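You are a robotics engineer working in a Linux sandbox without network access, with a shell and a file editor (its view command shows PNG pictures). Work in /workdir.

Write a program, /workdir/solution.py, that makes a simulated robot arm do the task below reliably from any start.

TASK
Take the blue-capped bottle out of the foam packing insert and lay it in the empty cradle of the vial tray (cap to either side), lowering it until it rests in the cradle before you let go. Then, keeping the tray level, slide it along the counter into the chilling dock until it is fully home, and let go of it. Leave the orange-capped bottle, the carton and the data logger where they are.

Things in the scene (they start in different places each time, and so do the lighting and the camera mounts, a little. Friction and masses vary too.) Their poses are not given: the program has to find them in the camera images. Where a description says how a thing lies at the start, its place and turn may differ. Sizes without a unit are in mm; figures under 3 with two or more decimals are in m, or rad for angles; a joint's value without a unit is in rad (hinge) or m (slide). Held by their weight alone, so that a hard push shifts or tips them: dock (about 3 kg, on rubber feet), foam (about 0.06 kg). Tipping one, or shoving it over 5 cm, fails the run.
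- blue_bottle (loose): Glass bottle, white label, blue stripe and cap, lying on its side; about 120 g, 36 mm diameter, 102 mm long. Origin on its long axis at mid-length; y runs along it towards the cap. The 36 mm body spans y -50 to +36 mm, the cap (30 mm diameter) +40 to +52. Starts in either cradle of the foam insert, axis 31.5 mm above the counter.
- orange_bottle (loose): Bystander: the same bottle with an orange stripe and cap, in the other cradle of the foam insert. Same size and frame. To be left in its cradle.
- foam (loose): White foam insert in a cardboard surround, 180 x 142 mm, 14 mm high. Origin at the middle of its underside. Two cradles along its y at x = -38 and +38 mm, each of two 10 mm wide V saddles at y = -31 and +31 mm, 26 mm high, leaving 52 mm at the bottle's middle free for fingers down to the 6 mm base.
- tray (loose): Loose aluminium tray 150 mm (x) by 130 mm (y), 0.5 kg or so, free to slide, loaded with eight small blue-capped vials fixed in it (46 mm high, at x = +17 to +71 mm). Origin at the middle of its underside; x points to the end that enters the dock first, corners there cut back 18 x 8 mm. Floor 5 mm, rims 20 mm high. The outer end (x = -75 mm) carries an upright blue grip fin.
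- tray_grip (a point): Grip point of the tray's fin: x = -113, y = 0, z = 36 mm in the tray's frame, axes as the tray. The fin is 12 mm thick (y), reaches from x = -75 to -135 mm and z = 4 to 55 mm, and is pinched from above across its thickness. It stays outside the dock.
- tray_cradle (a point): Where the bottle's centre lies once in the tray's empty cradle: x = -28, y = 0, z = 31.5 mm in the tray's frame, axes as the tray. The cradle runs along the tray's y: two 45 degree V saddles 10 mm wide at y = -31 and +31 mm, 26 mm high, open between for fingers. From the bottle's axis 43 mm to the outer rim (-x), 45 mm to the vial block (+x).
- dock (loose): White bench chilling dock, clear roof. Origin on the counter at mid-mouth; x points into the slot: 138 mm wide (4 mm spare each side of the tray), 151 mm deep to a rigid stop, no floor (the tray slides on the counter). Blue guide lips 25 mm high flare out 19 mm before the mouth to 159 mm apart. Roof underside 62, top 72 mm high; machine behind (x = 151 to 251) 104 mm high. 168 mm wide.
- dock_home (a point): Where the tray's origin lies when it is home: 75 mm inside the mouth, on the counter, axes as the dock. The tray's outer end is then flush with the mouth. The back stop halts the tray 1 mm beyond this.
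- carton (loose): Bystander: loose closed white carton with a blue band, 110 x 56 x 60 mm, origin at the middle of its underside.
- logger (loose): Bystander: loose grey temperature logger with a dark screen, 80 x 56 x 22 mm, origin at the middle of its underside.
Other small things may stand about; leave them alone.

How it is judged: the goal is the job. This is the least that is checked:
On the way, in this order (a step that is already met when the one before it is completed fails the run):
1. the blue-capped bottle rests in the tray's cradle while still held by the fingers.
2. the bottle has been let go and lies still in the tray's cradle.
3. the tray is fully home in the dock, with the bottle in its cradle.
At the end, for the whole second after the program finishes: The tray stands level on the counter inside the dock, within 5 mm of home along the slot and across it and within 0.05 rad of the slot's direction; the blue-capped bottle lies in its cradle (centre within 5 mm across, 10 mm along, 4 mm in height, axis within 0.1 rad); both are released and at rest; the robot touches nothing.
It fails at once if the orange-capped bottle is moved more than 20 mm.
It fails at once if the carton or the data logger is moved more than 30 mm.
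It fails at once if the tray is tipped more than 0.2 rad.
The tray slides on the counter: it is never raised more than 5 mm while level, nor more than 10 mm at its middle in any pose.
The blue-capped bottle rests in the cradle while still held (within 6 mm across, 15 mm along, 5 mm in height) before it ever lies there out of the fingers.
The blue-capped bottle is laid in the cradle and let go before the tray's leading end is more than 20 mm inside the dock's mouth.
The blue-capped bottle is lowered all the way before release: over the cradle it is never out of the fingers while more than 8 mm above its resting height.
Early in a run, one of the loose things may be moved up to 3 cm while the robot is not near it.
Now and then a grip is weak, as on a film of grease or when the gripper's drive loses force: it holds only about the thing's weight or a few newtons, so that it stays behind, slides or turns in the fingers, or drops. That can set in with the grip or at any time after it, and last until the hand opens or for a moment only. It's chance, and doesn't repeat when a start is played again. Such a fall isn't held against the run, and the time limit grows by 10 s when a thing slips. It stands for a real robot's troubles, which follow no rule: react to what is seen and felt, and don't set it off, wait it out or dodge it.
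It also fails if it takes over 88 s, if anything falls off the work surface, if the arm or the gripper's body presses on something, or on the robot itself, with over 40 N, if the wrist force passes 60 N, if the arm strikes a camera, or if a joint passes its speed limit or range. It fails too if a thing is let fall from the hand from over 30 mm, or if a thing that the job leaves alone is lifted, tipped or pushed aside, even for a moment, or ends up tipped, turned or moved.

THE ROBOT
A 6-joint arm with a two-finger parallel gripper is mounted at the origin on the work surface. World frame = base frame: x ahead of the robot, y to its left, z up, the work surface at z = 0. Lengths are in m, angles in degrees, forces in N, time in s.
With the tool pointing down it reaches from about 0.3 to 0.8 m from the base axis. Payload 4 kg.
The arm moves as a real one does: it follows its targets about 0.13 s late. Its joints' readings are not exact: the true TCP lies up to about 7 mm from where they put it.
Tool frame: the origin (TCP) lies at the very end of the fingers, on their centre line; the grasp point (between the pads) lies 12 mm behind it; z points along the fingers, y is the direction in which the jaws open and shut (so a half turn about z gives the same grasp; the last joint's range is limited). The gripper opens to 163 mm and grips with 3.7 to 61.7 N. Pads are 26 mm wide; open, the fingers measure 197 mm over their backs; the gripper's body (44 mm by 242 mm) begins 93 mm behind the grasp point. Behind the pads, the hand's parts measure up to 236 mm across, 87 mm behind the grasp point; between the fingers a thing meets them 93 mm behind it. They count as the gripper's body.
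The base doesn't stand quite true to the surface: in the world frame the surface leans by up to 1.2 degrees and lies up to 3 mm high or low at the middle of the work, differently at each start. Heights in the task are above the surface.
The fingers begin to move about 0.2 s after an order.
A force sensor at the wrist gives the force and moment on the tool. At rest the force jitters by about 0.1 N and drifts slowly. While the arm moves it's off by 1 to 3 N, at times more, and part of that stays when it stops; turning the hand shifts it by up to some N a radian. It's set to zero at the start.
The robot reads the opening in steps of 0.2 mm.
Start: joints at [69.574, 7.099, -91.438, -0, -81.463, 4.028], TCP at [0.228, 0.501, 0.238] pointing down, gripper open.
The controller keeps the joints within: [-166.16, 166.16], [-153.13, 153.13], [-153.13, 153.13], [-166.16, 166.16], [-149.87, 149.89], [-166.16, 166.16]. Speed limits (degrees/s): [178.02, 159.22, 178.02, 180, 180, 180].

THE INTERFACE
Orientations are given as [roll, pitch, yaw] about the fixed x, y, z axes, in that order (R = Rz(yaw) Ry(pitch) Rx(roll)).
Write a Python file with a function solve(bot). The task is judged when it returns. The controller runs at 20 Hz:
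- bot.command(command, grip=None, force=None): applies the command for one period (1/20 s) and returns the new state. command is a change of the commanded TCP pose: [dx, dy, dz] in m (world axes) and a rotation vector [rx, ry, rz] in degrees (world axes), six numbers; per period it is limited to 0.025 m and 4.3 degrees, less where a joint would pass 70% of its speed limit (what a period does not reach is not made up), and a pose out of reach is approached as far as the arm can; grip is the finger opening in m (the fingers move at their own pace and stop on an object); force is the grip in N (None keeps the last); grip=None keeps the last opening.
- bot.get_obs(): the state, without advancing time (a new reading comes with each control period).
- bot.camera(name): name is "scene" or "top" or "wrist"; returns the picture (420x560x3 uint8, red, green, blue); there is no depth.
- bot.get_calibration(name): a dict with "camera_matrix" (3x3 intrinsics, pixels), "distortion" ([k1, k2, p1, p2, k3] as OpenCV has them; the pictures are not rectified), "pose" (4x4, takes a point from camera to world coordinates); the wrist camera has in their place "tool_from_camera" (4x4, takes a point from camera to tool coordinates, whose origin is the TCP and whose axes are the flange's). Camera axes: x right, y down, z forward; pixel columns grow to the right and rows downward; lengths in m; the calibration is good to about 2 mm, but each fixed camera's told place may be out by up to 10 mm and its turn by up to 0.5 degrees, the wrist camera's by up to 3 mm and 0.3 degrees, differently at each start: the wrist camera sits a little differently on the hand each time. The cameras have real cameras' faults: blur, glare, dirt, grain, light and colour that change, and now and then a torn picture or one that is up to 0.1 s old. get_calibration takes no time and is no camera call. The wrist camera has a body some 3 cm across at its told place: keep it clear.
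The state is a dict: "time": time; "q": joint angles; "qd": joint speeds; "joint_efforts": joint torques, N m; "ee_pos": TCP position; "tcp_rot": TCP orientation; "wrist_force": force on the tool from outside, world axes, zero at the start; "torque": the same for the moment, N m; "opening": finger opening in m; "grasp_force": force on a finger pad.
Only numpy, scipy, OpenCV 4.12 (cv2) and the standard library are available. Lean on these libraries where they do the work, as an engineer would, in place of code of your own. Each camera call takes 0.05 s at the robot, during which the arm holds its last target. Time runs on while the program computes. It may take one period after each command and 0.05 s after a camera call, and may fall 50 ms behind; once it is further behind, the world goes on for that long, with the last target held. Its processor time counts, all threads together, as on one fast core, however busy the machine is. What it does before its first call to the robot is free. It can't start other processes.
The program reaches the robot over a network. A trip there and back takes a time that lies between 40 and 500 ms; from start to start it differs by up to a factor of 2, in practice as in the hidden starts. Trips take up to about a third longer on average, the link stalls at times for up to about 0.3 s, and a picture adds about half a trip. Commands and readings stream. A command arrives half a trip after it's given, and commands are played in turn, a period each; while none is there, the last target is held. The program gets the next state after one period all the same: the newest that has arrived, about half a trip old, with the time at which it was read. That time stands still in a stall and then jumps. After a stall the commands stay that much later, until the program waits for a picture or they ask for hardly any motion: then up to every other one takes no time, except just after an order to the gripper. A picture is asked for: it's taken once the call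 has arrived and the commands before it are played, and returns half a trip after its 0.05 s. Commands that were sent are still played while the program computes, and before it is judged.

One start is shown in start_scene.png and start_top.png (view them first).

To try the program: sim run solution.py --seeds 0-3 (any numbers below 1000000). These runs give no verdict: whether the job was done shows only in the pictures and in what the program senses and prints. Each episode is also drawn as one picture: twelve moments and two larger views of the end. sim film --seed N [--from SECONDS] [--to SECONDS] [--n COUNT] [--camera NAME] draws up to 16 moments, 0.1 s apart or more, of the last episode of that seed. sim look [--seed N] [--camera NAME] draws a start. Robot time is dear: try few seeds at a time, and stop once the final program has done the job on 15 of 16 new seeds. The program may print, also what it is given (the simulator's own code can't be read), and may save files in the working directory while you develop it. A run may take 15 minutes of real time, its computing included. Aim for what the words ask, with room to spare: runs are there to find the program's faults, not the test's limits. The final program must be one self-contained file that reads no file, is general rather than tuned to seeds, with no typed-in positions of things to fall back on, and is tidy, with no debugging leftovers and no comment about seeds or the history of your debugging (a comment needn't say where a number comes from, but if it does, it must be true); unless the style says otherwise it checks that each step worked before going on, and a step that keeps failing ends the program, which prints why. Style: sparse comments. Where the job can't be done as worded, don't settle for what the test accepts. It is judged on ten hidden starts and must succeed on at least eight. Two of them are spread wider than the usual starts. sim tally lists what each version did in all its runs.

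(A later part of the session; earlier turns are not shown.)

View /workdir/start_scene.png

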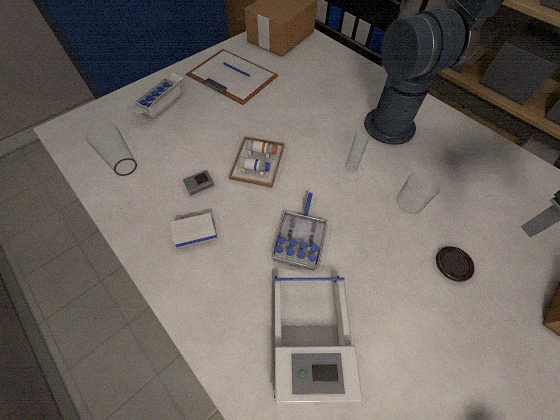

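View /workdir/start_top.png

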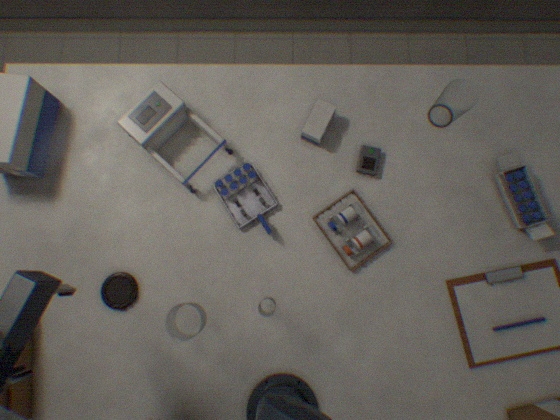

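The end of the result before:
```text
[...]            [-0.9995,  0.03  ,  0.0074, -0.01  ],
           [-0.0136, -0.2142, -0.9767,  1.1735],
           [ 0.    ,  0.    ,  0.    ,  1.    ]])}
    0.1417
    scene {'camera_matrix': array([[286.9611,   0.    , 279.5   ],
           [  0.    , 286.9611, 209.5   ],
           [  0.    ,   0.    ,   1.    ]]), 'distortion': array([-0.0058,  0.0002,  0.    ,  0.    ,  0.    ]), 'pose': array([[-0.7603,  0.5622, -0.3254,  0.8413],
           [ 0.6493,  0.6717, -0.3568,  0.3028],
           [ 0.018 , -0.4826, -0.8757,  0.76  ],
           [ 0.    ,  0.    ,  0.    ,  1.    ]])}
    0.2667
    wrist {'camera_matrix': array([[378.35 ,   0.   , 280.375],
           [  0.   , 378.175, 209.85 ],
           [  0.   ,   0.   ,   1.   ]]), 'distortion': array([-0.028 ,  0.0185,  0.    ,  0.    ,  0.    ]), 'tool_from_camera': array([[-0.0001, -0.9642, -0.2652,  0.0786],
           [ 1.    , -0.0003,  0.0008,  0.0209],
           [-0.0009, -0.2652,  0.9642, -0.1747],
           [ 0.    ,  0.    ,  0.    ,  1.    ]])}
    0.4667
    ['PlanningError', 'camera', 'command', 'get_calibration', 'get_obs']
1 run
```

```bash
cd /workdir; cat > v0.py <<'E'
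import pickle,numpy as np,cv2
d=pickle.load(open('data/p0.pkl','rb'))
def bird(c,im,z,res=0.001):
    xs=np.arange(0.9,0.05,-res);ys=np.arange(0.65,-0.6,-res)
    Y,X=np.meshgrid(ys,xs);P=np.stack([X,Y,np.full_like(X,z)],-1).reshape(-1,3)
    T=np.linalg.inv(c['pose']);Pc=P@T[:3,:3].T+T[:3,3]
    uv=Pc[:,:2]/Pc[:,2:]; r2=(uv**2).sum(1,keepdims=True); k=c['distortion']
    uv=uv*(1+k[0]*r2+k[1]*r2**2); K=c['camera_matrix']; uv=uv*[K[0,0],K[1,1]]+K[:2,2]
    return cv2.remap(im,uv.reshape(*X.shape,2).astype('f'),None,cv2.INTER_CUBIC)
o=np.vstack([bird(*d[n],0.046) for n in('top','scene')])
cv2.imwrite('v.png',o[...,::-1])
E
python3 v0.py
```

View /workdir/v.png

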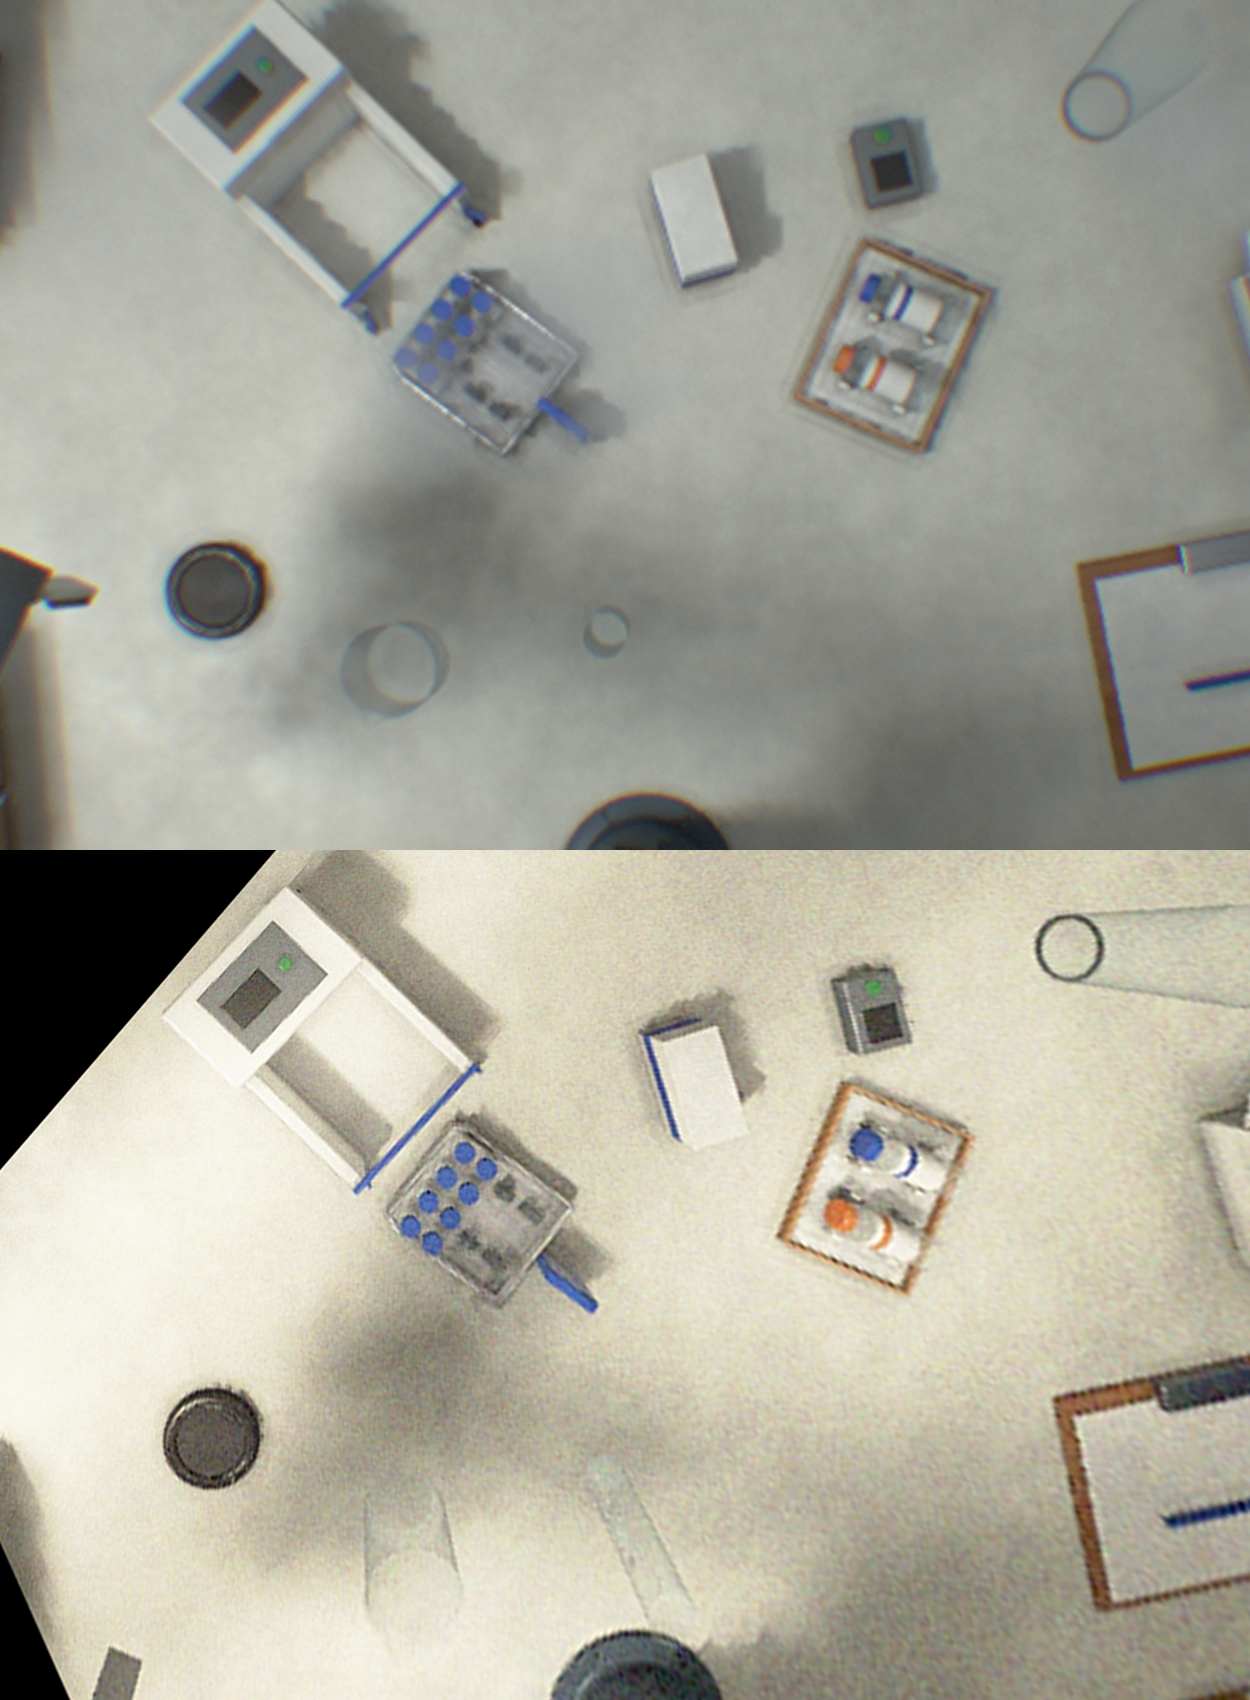

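```bash
cd /workdir; cat > p1.py <<'E'
import numpy as np, pickle
from scipy.spatial.transform import Rotation as Ro
def down(yaw): return Ro.from_euler('xyz',[180,0,yaw],degrees=True)
def solve(bot):
    np.set_printoptions(precision=4,suppress=True)
    o=bot.get_obs(); st={'p':o['ee_pos'].copy(),'R':Ro.from_euler('xyz',o['tcp_rot'],degrees=True)}
    log=[];shots=[]
    def step(c,**k):
        o=bot.command(c,**k); log.append((st['p'].copy(),o)); return o
    def go(p,yaw,v=0.3,w=60,**k):
        p=np.array(p);d=p-st['p'];r=(down(yaw)*st['R'].inv()).as_rotvec(degrees=True)
        n=int(max(np.linalg.norm(d)/v,np.linalg.norm(r)/w,0.3)*20*1.57)+1
        s=np.diff((1-np.cos(np.linspace(0,np.pi,n+1)))/2)
        for a in s:
            st['p']=st['p']+a*d; step(np.r_[a*d,a*r],**k)
        st['R']=down(yaw)
    def shot(tag,n=8,**k):
        for i in range(n): step(np.zeros(6),**k)
        im=bot.camera('wrist'); o=step(np.zeros(6))
        shots.append((tag,im,o)); print(tag,o['time'],(o['ee_pos']-st['p'])*1e3,o['tcp_rot'],o['wrist_force'],o['opening'])
    go([0.60,0.20,0.2],50); shot('dock_hi')
    go([0.55,0.175,0.11],50); shot('dock_lo')
    go([0.47,0.07,0.10],55,grip=0.05); shot('fin')
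    go([0.52,0.14,0.10],-35); shot('cradle')
    shot('closed',n=20,grip=0.0)
    go([0.595,-0.255,0.15],-110,grip=0.06); shot('bot_hi')
    go([0.595,-0.255,0.075],-110); shot('bot_lo')
    sc=bot.camera('scene')
    pickle.dump((shots,log,bot.get_calibration('wrist'),sc),open('data/p1.pkl','wb'))
E
sim run p1.py --seeds 0; python3 -c "
import pickle,cv2,numpy as np
s,l,c,sc=pickle.load(open('data/p1.pkl','rb'))
ims=[x[1] for x in s]+[sc]
cv2.imwrite('v.png',np.vstack([np.hstack(ims[i:i+3]) for i in (0,3)]+[np.hstack(ims[6:]+[sc*0])])[...,::-1])"
```

View /workdir/v.png

```text
seed 0: ran (15.42 s)
  peaks (forces smoothed over 0.04 s; joint_speed as a share of its limit): {'wrist_N': 1.48, 'joint_speed': 0.35}
  printed:
    dock_hi 3.1667 [0.1209 0.7368 1.2356] [179.976   -0.1183  50.0353] [-0.0764  0.0741 -0.5326] 0.16326200000000002
    dock_lo 4.3917 [1.1598 0.8876 1.6364] [179.9713  -0.1712  49.9941] [-0.1477  0.2069 -0.3168] 0.16326200000000002
    fin 5.7167 [0.0651 0.4483 0.3729] [-179.968    -0.0469   55.0125] [ 0.0574  0.1856 -0.2762] 0.049956
    cradle 8.75 [0.2003 0.6156 0.8762] [-179.9595   -0.0791  -35.0191] [ 0.1756 -0.7028  0.0141] 0.049956
    closed 10.0 [0.156  0.4581 0.7405] [179.9973  -0.0858 -35.0002] [ 0.1184 -0.8577  0.0541] 0.0005430000000000001
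    bot_hi 12.7833 [0.2465 0.681  1.2196] [-179.9675   -0.0982 -109.9773] [-0.4204 -0.4776  0.1236] 0.059911000000000006
    bot_lo 13.9167 [0.5349 0.2662 1.1752] [-179.9613   -0.094  -110.0031] [-0.4601 -0.8378 -0.0408] 0.059911000000000006
seed 0 drawn, picture: /workdir/pics/film_2_0.png
1 run
```

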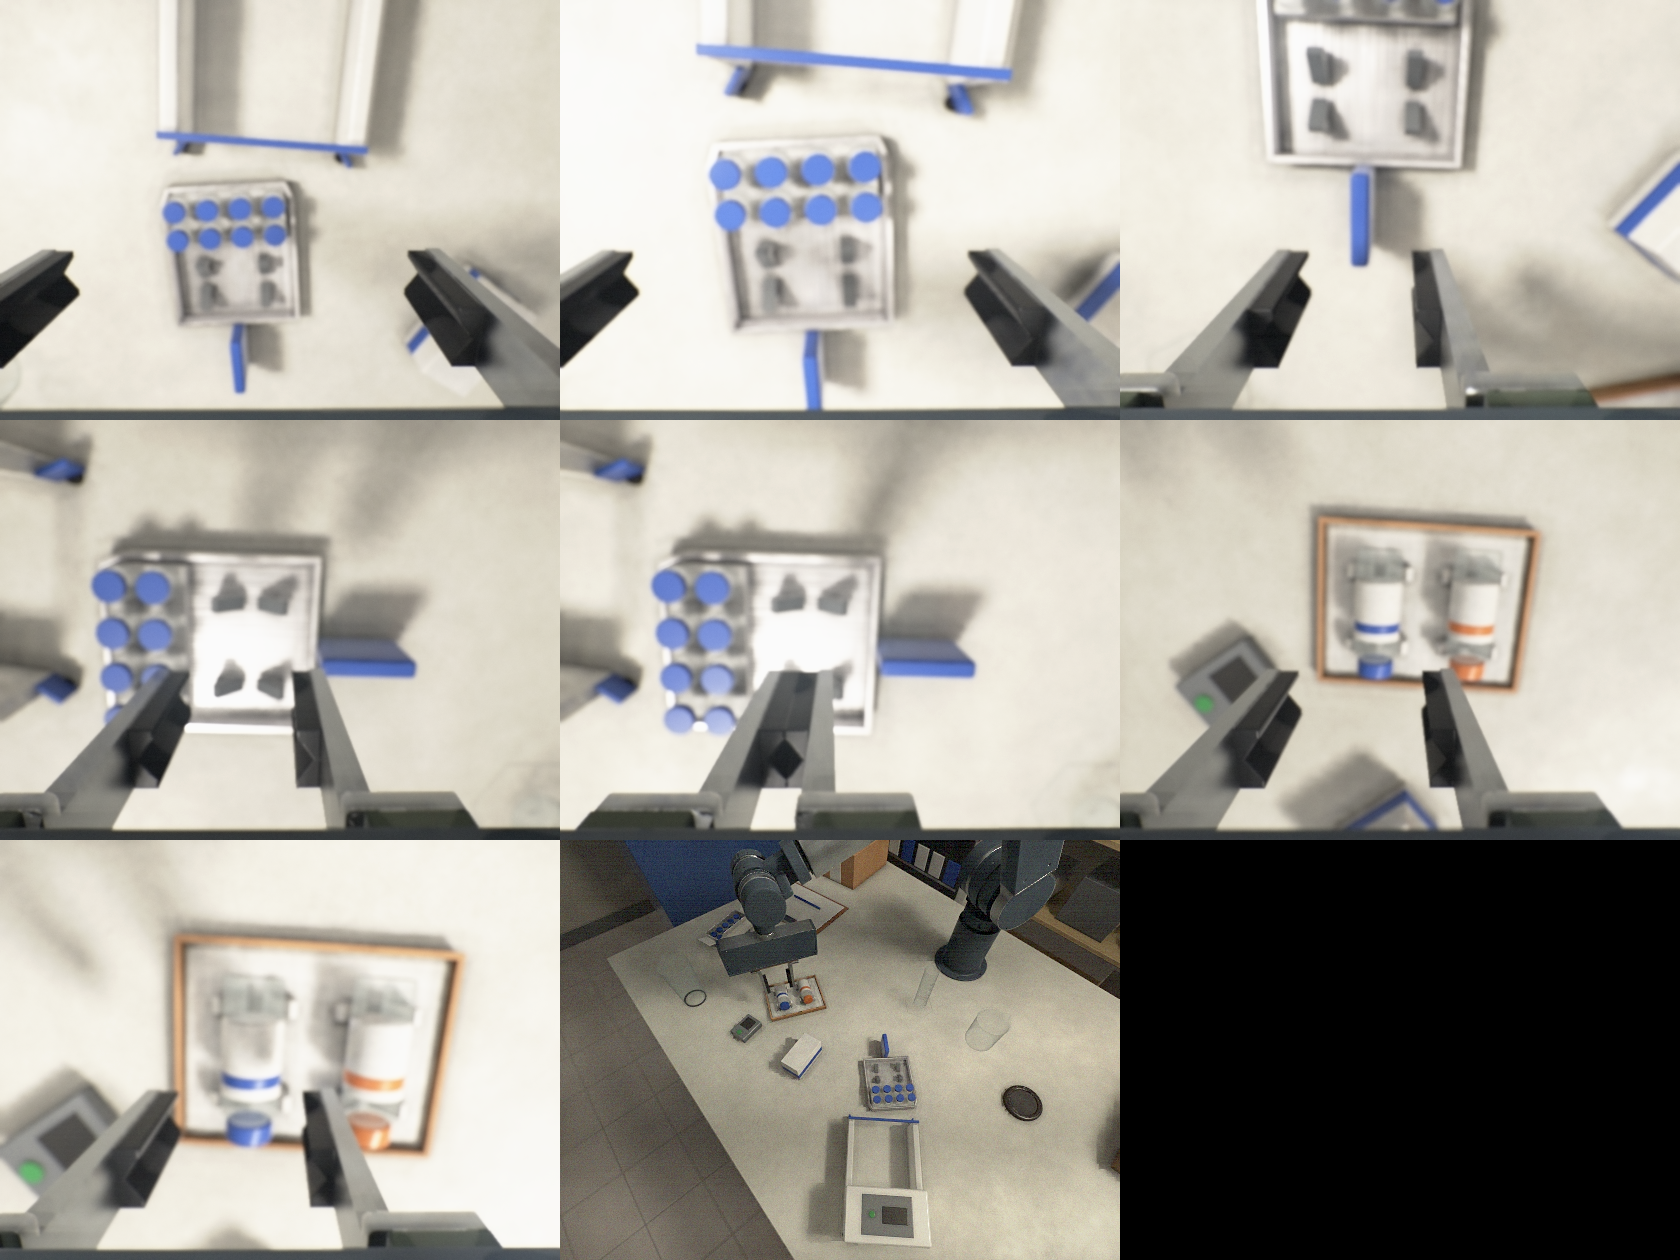

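```bash
cd /workdir; python3 -c "
import pickle,cv2,numpy as np
s,l,c,sc=pickle.load(open('data/p1.pkl','rb'))
ims=[cv2.resize(s[i][1],None,fx=2,fy=2,interpolation=cv2.INTER_CUBIC) for i in (1,2,4,6)]
cv2.imwrite('v.png',np.vstack([np.hstack(ims[i:i+2]) for i in (0,2)])[...,::-1])"
```

View /workdir/v.png

View /workdir/pics/film_2_0.png

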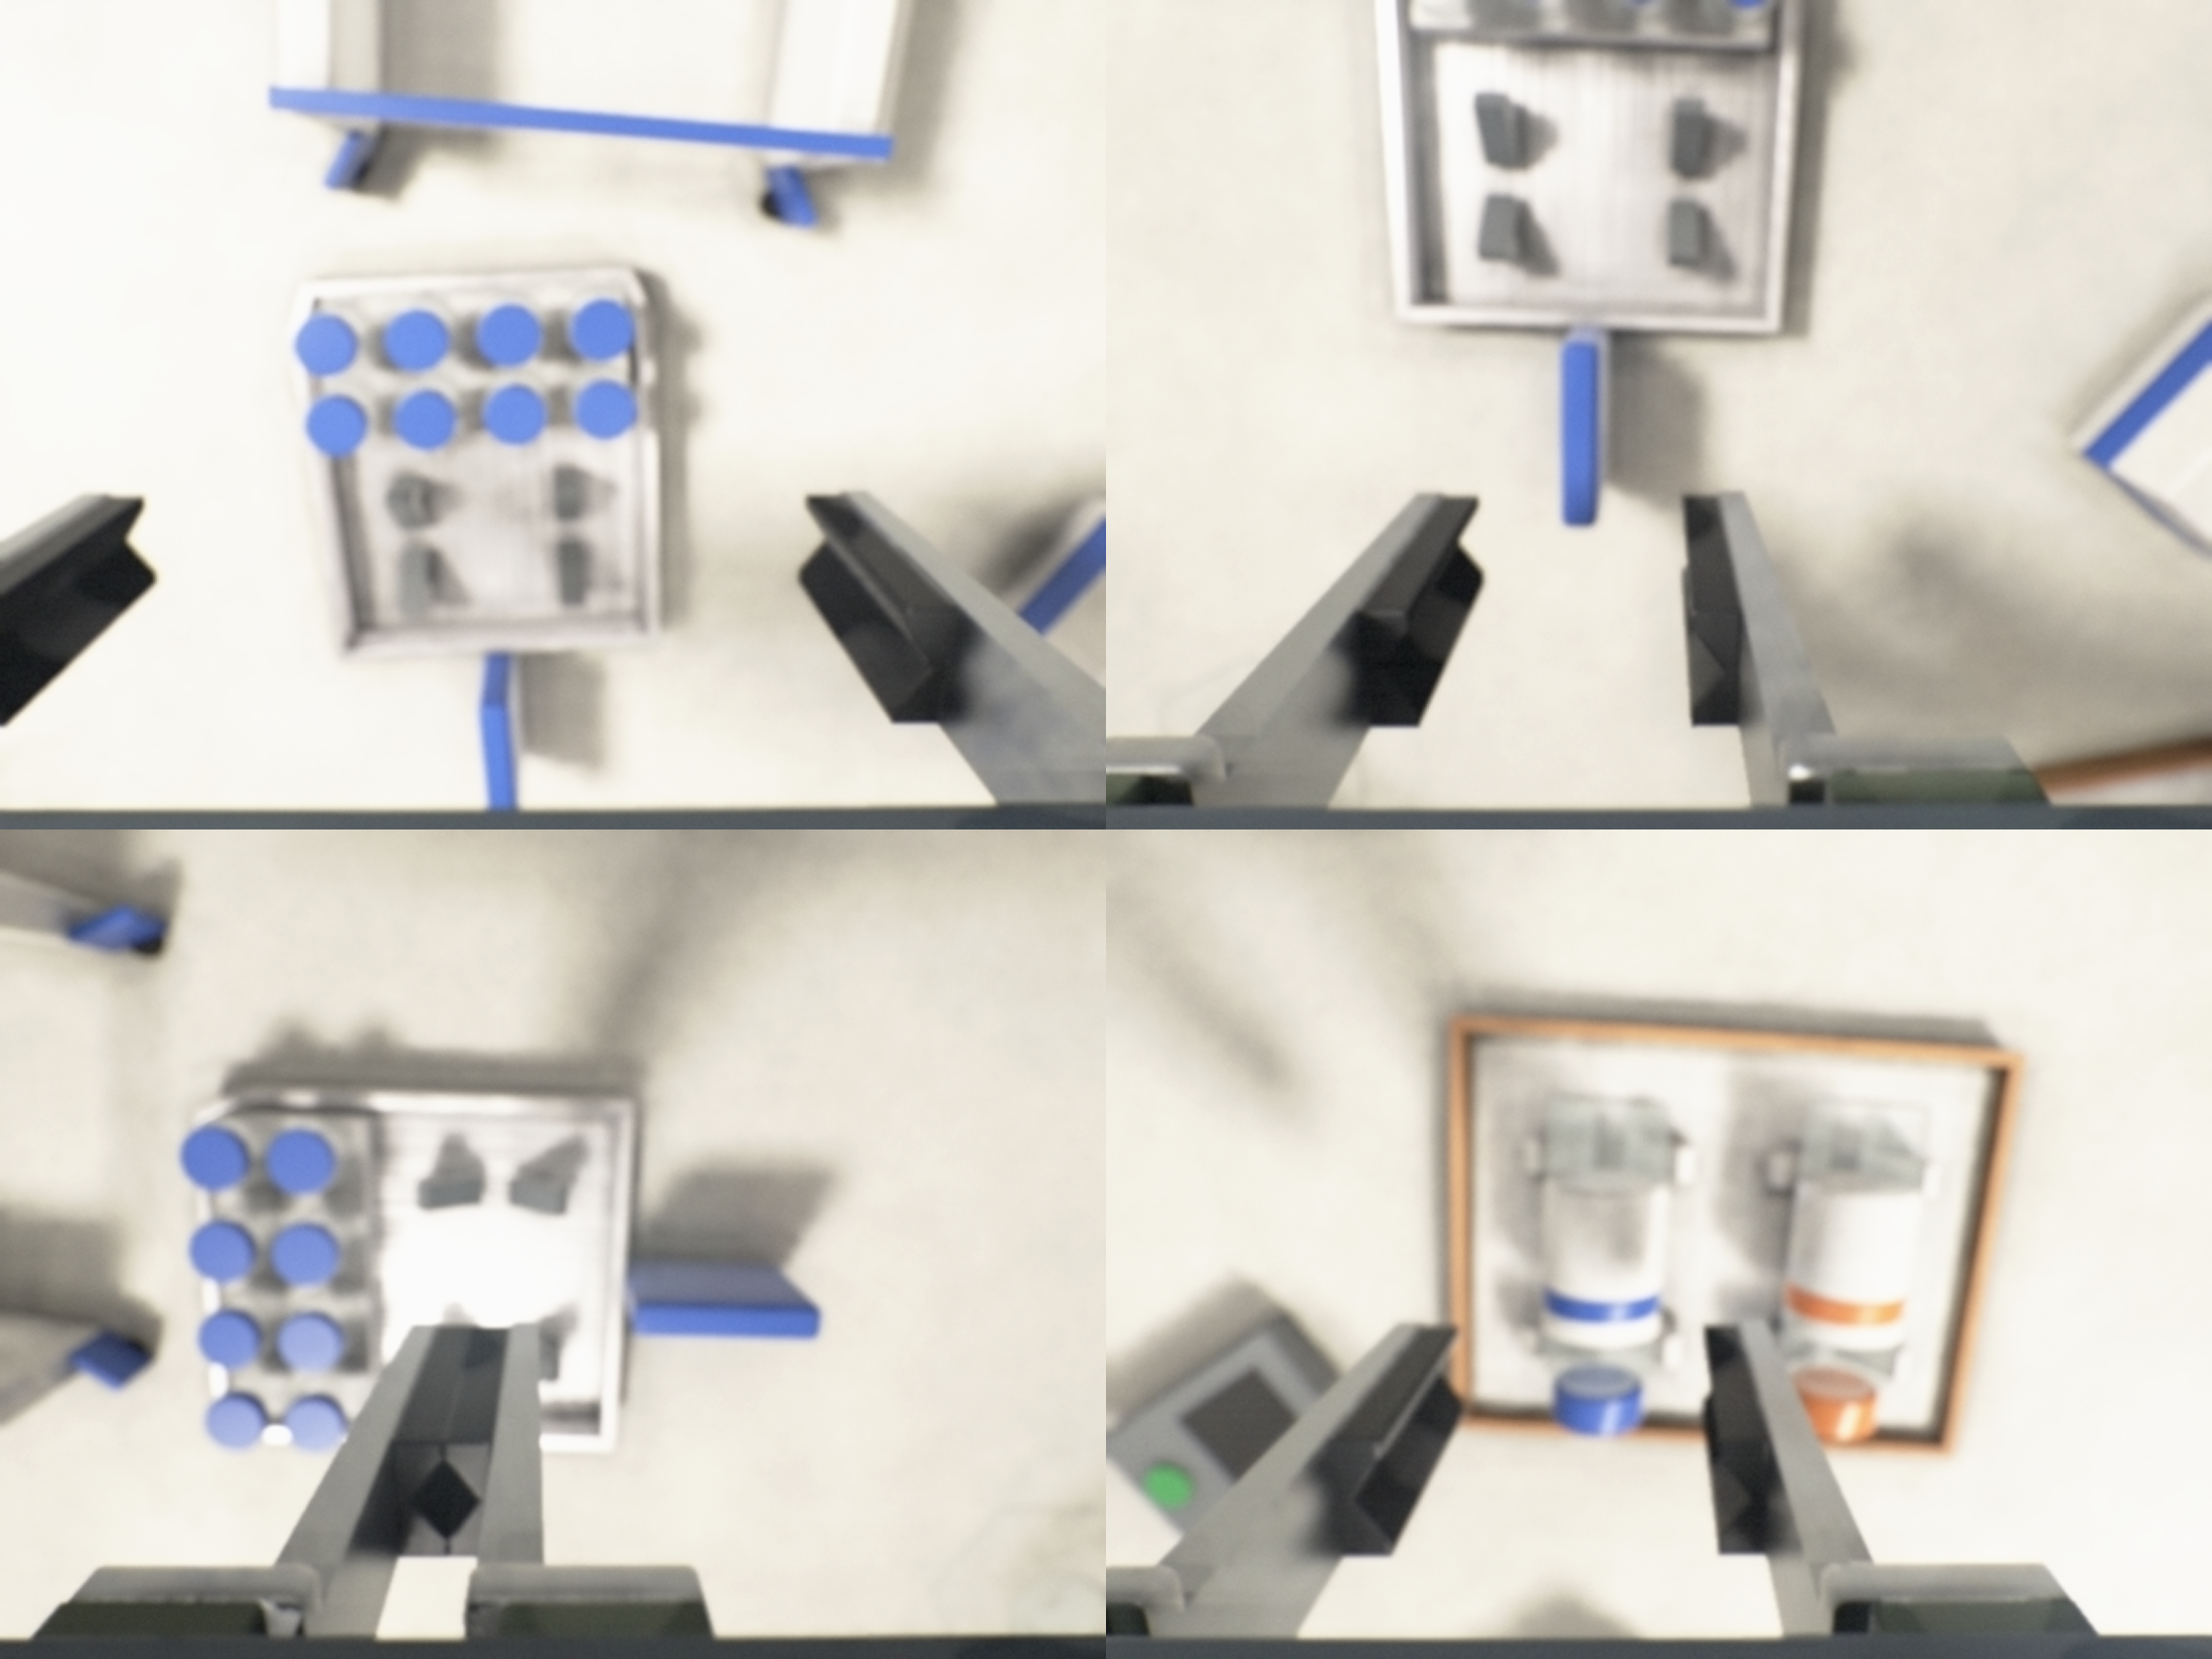

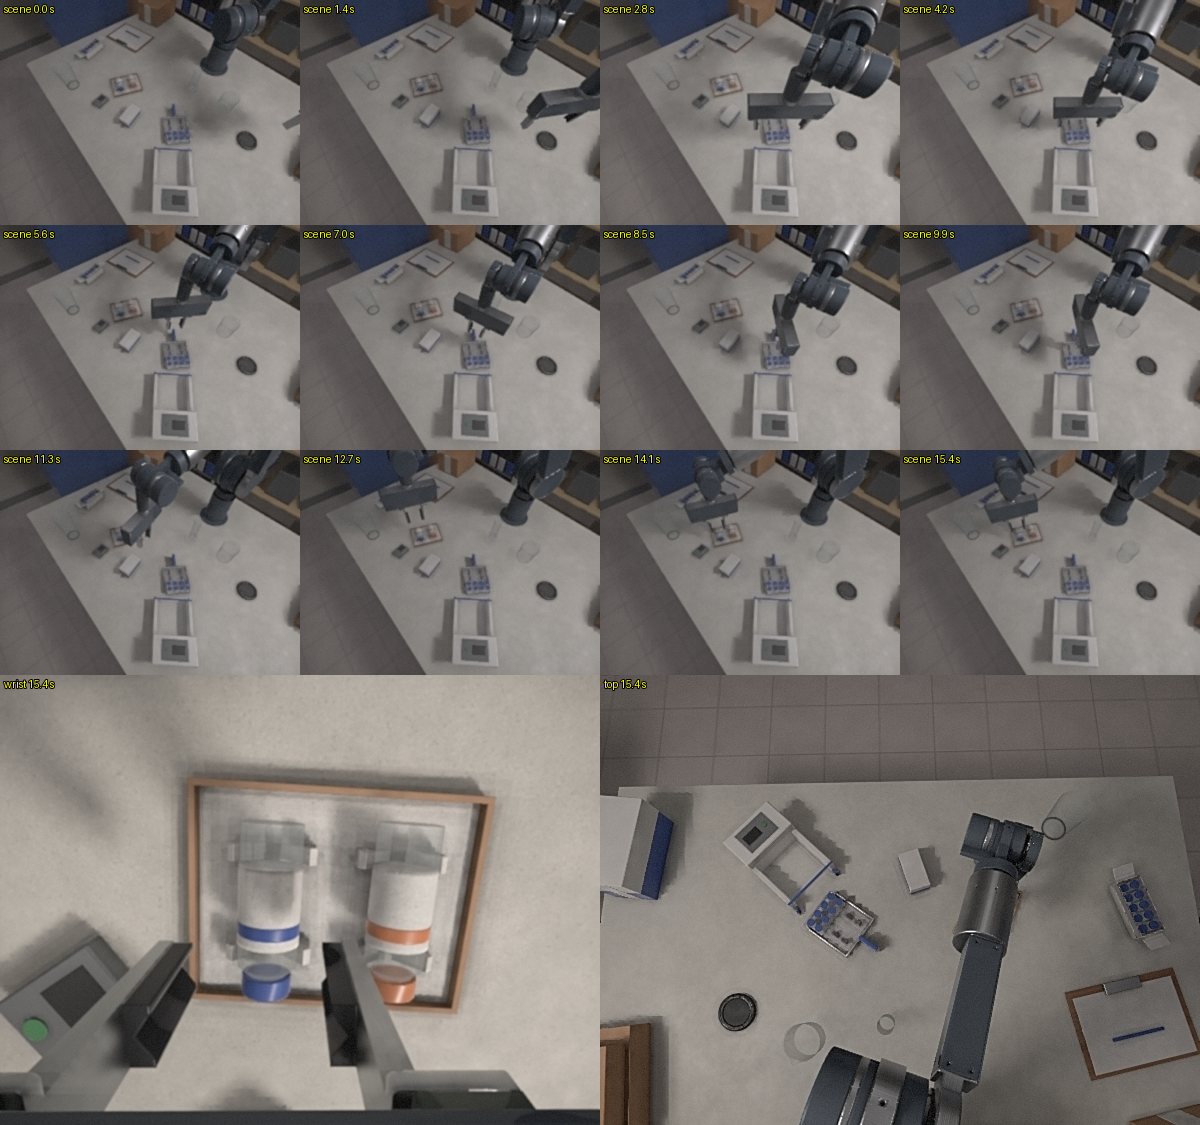

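```bash
cd /workdir; cat > v1.py <<'E'
import pickle,numpy as np,cv2
from scipy.spatial.transform import Rotation as Ro
s,l,c,sc=pickle.load(open('data/p1.pkl','rb'))
def bird(i,z,cx,cy,yaw,h=0.15,res=0.0004):
    _,im,o=s[i];T=np.eye(4);T[:3,:3]=Ro.from_euler('xyz',o['tcp_rot'],degrees=True).as_matrix();T[:3,3]=o['ee_pos'];T=np.linalg.inv(T@c['tool_from_camera'])
    g=np.arange(h,-h,-res);Y,X=np.meshgrid(g,g);a=np.radians(yaw)
    P=np.stack([cx+X*np.cos(a)-Y*np.sin(a),cy+X*np.sin(a)+Y*np.cos(a),np.full_like(X,z)],-1).reshape(-1,3)
    Pc=P@T[:3,:3].T+T[:3,3]
    uv=Pc[:,:2]/Pc[:,2:]; r2=(uv**2).sum(1,keepdims=True); k=c['distortion']
    uv=uv*(1+k[0]*r2+k[1]*r2**2); K=c['camera_matrix']; uv=uv*[K[0,0],K[1,1]]+K[:2,2]
    b=cv2.remap(im,uv.reshape(*X.shape,2).astype('f'),None,cv2.INTER_CUBIC)
    for k in range(0,750,25): 
        b[k,::3]=(255,0,0) if k==375 else (0,150,0); b[::3,k]=(255,0,0) if k==375 else (0,150,0)
    return b
ims=[bird(0,.046,.535,.155,53),bird(1,.046,.535,.155,53),bird(3,.046,.535,.155,53),bird(1,.072,.65,.245,46),bird(0,.072,.65,.245,46),bird(6,.04,.58,-.265,-110)]
cv2.imwrite('v.png',np.vstack([np.hstack(ims[:3]),np.hstack(ims[3:])])[...,::-1])
t=np.array([o['time'] for _,o in l]);print(np.round(t[:60],3))
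cp=np.array([p for p,_ in l]);mp=np.array([o['ee_pos'] for _,o in l]);print(np.round(np.c_[cp,mp][:70:3]*1e3,1))
print([(round(o['time'],2),round(o['opening']*1e3,1),round(o['grasp_force'],1)) for _,o in l[84:120]])
E
python3 v1.py
```

View /workdir/v.png

```text
[0.008 0.058 0.108 0.158 0.208 0.267 0.267 0.358 0.408 0.467 0.517 0.558
 0.608 0.658 0.708 0.717 0.808 0.858 0.917 0.958 1.008 1.058 1.108 1.158
 1.208 1.267 1.308 1.358 1.408 1.467 1.517 1.567 1.608 1.667 1.717 1.767
 1.817 1.858 1.917 1.958 2.008 2.05  2.108 2.167 2.208 2.267 2.317 2.367
 2.408 2.467 2.517 2.558 2.617 2.667 2.717 2.767 2.817 2.85  2.908 3.167]
[[227.8 499.9 237.6 227.5 500.2 237.7]
 [233.1 495.7 237.1 227.5 500.2 237.7]
 [244.5 486.4 235.9 228.6 499.7 238.4]
 [261.7 472.6 234.2 239.2 491.2 237.8]
 [284.1 454.6 231.9 251.7 481.2 236.2]
 [310.8 433.  229.2 265.4 470.2 234.7]
 [341.1 408.6 226.2 297.2 444.6 231.7]
 [373.9 382.2 222.9 323.9 422.9 229.1]
 [408.  354.7 219.4 355.3 397.7 227.2]
 [442.3 327.1 215.9 387.4 369.3 222.6]
 [475.6 300.2 212.6 423.1 339.9 218.3]
 [506.9 275.  209.4 457.  312.7 215.1]
 [534.9 252.4 206.6 489.3 286.6 211.8]
 [558.9 233.2 204.2 517.5 263.8 208.8]
 [577.8 217.9 202.2 544.4 242.8 206.1]
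 [591.2 207.1 200.9 568.1 224.7 203.9]
 [598.6 201.1 200.1 584.2 212.8 202.4]
 [600.  200.  200.  595.  204.4 201.1]
 [600.  200.  200.  599.7 200.7 200.7]
 [600.  200.  200.  599.9 200.5 200.9]
 [599.1 199.6 198.5 600.2 200.8 201.3]
 [587.5 193.8 177.5 600.2 200.4 201.2]
 [568.5 184.3 143.4 595.4 197.7 187.6]
 [553.3 176.7 116.  578.1 189.2 158.2]]
[(4.6, 163.3, 0.0), (4.64, 163.3, 0.0), (4.69, 163.1, 0.0), (4.75, 156.6, 0.0), (4.78, 151.1, 0.0), (4.85, 138.8, 0.0), (4.9, 129.1, 0.0), (4.95, 119.3, 0.0), (4.99, 111.1, 0.0), (5.04, 101.4, 0.0), (5.1, 89.8, 0.0), (5.15, 80.0, 0.0), (5.2, 70.0, 0.0), (5.25, 60.3, 0.0), (5.3, 53.6, 0.0), (5.35, 51.2, 0.0), (5.4, 50.5, 0.0), (5.44, 50.1, 0.0), (5.5, 50.1, 0.0), (5.72, 50.0, 0.0), (5.77, 50.0, 0.0), (5.83, 50.0, 0.0), (5.87, 50.0, 0.0), (5.92, 50.0, 0.0), (5.97, 50.0, 0.0), (6.03, 50.0, 0.0), (6.08, 50.0, 0.0), (6.12, 50.0, 0.0), (6.17, 50.0, 0.0), (6.22, 50.0, 0.0), (6.28, 50.0, 0.0), (6.32, 50.0, 0.0), (6.37, 50.0, 0.0), (6.42, 50.0, 0.0), (6.47, 50.0, 0.0), (6.52, 50.0, 0.0)]
```

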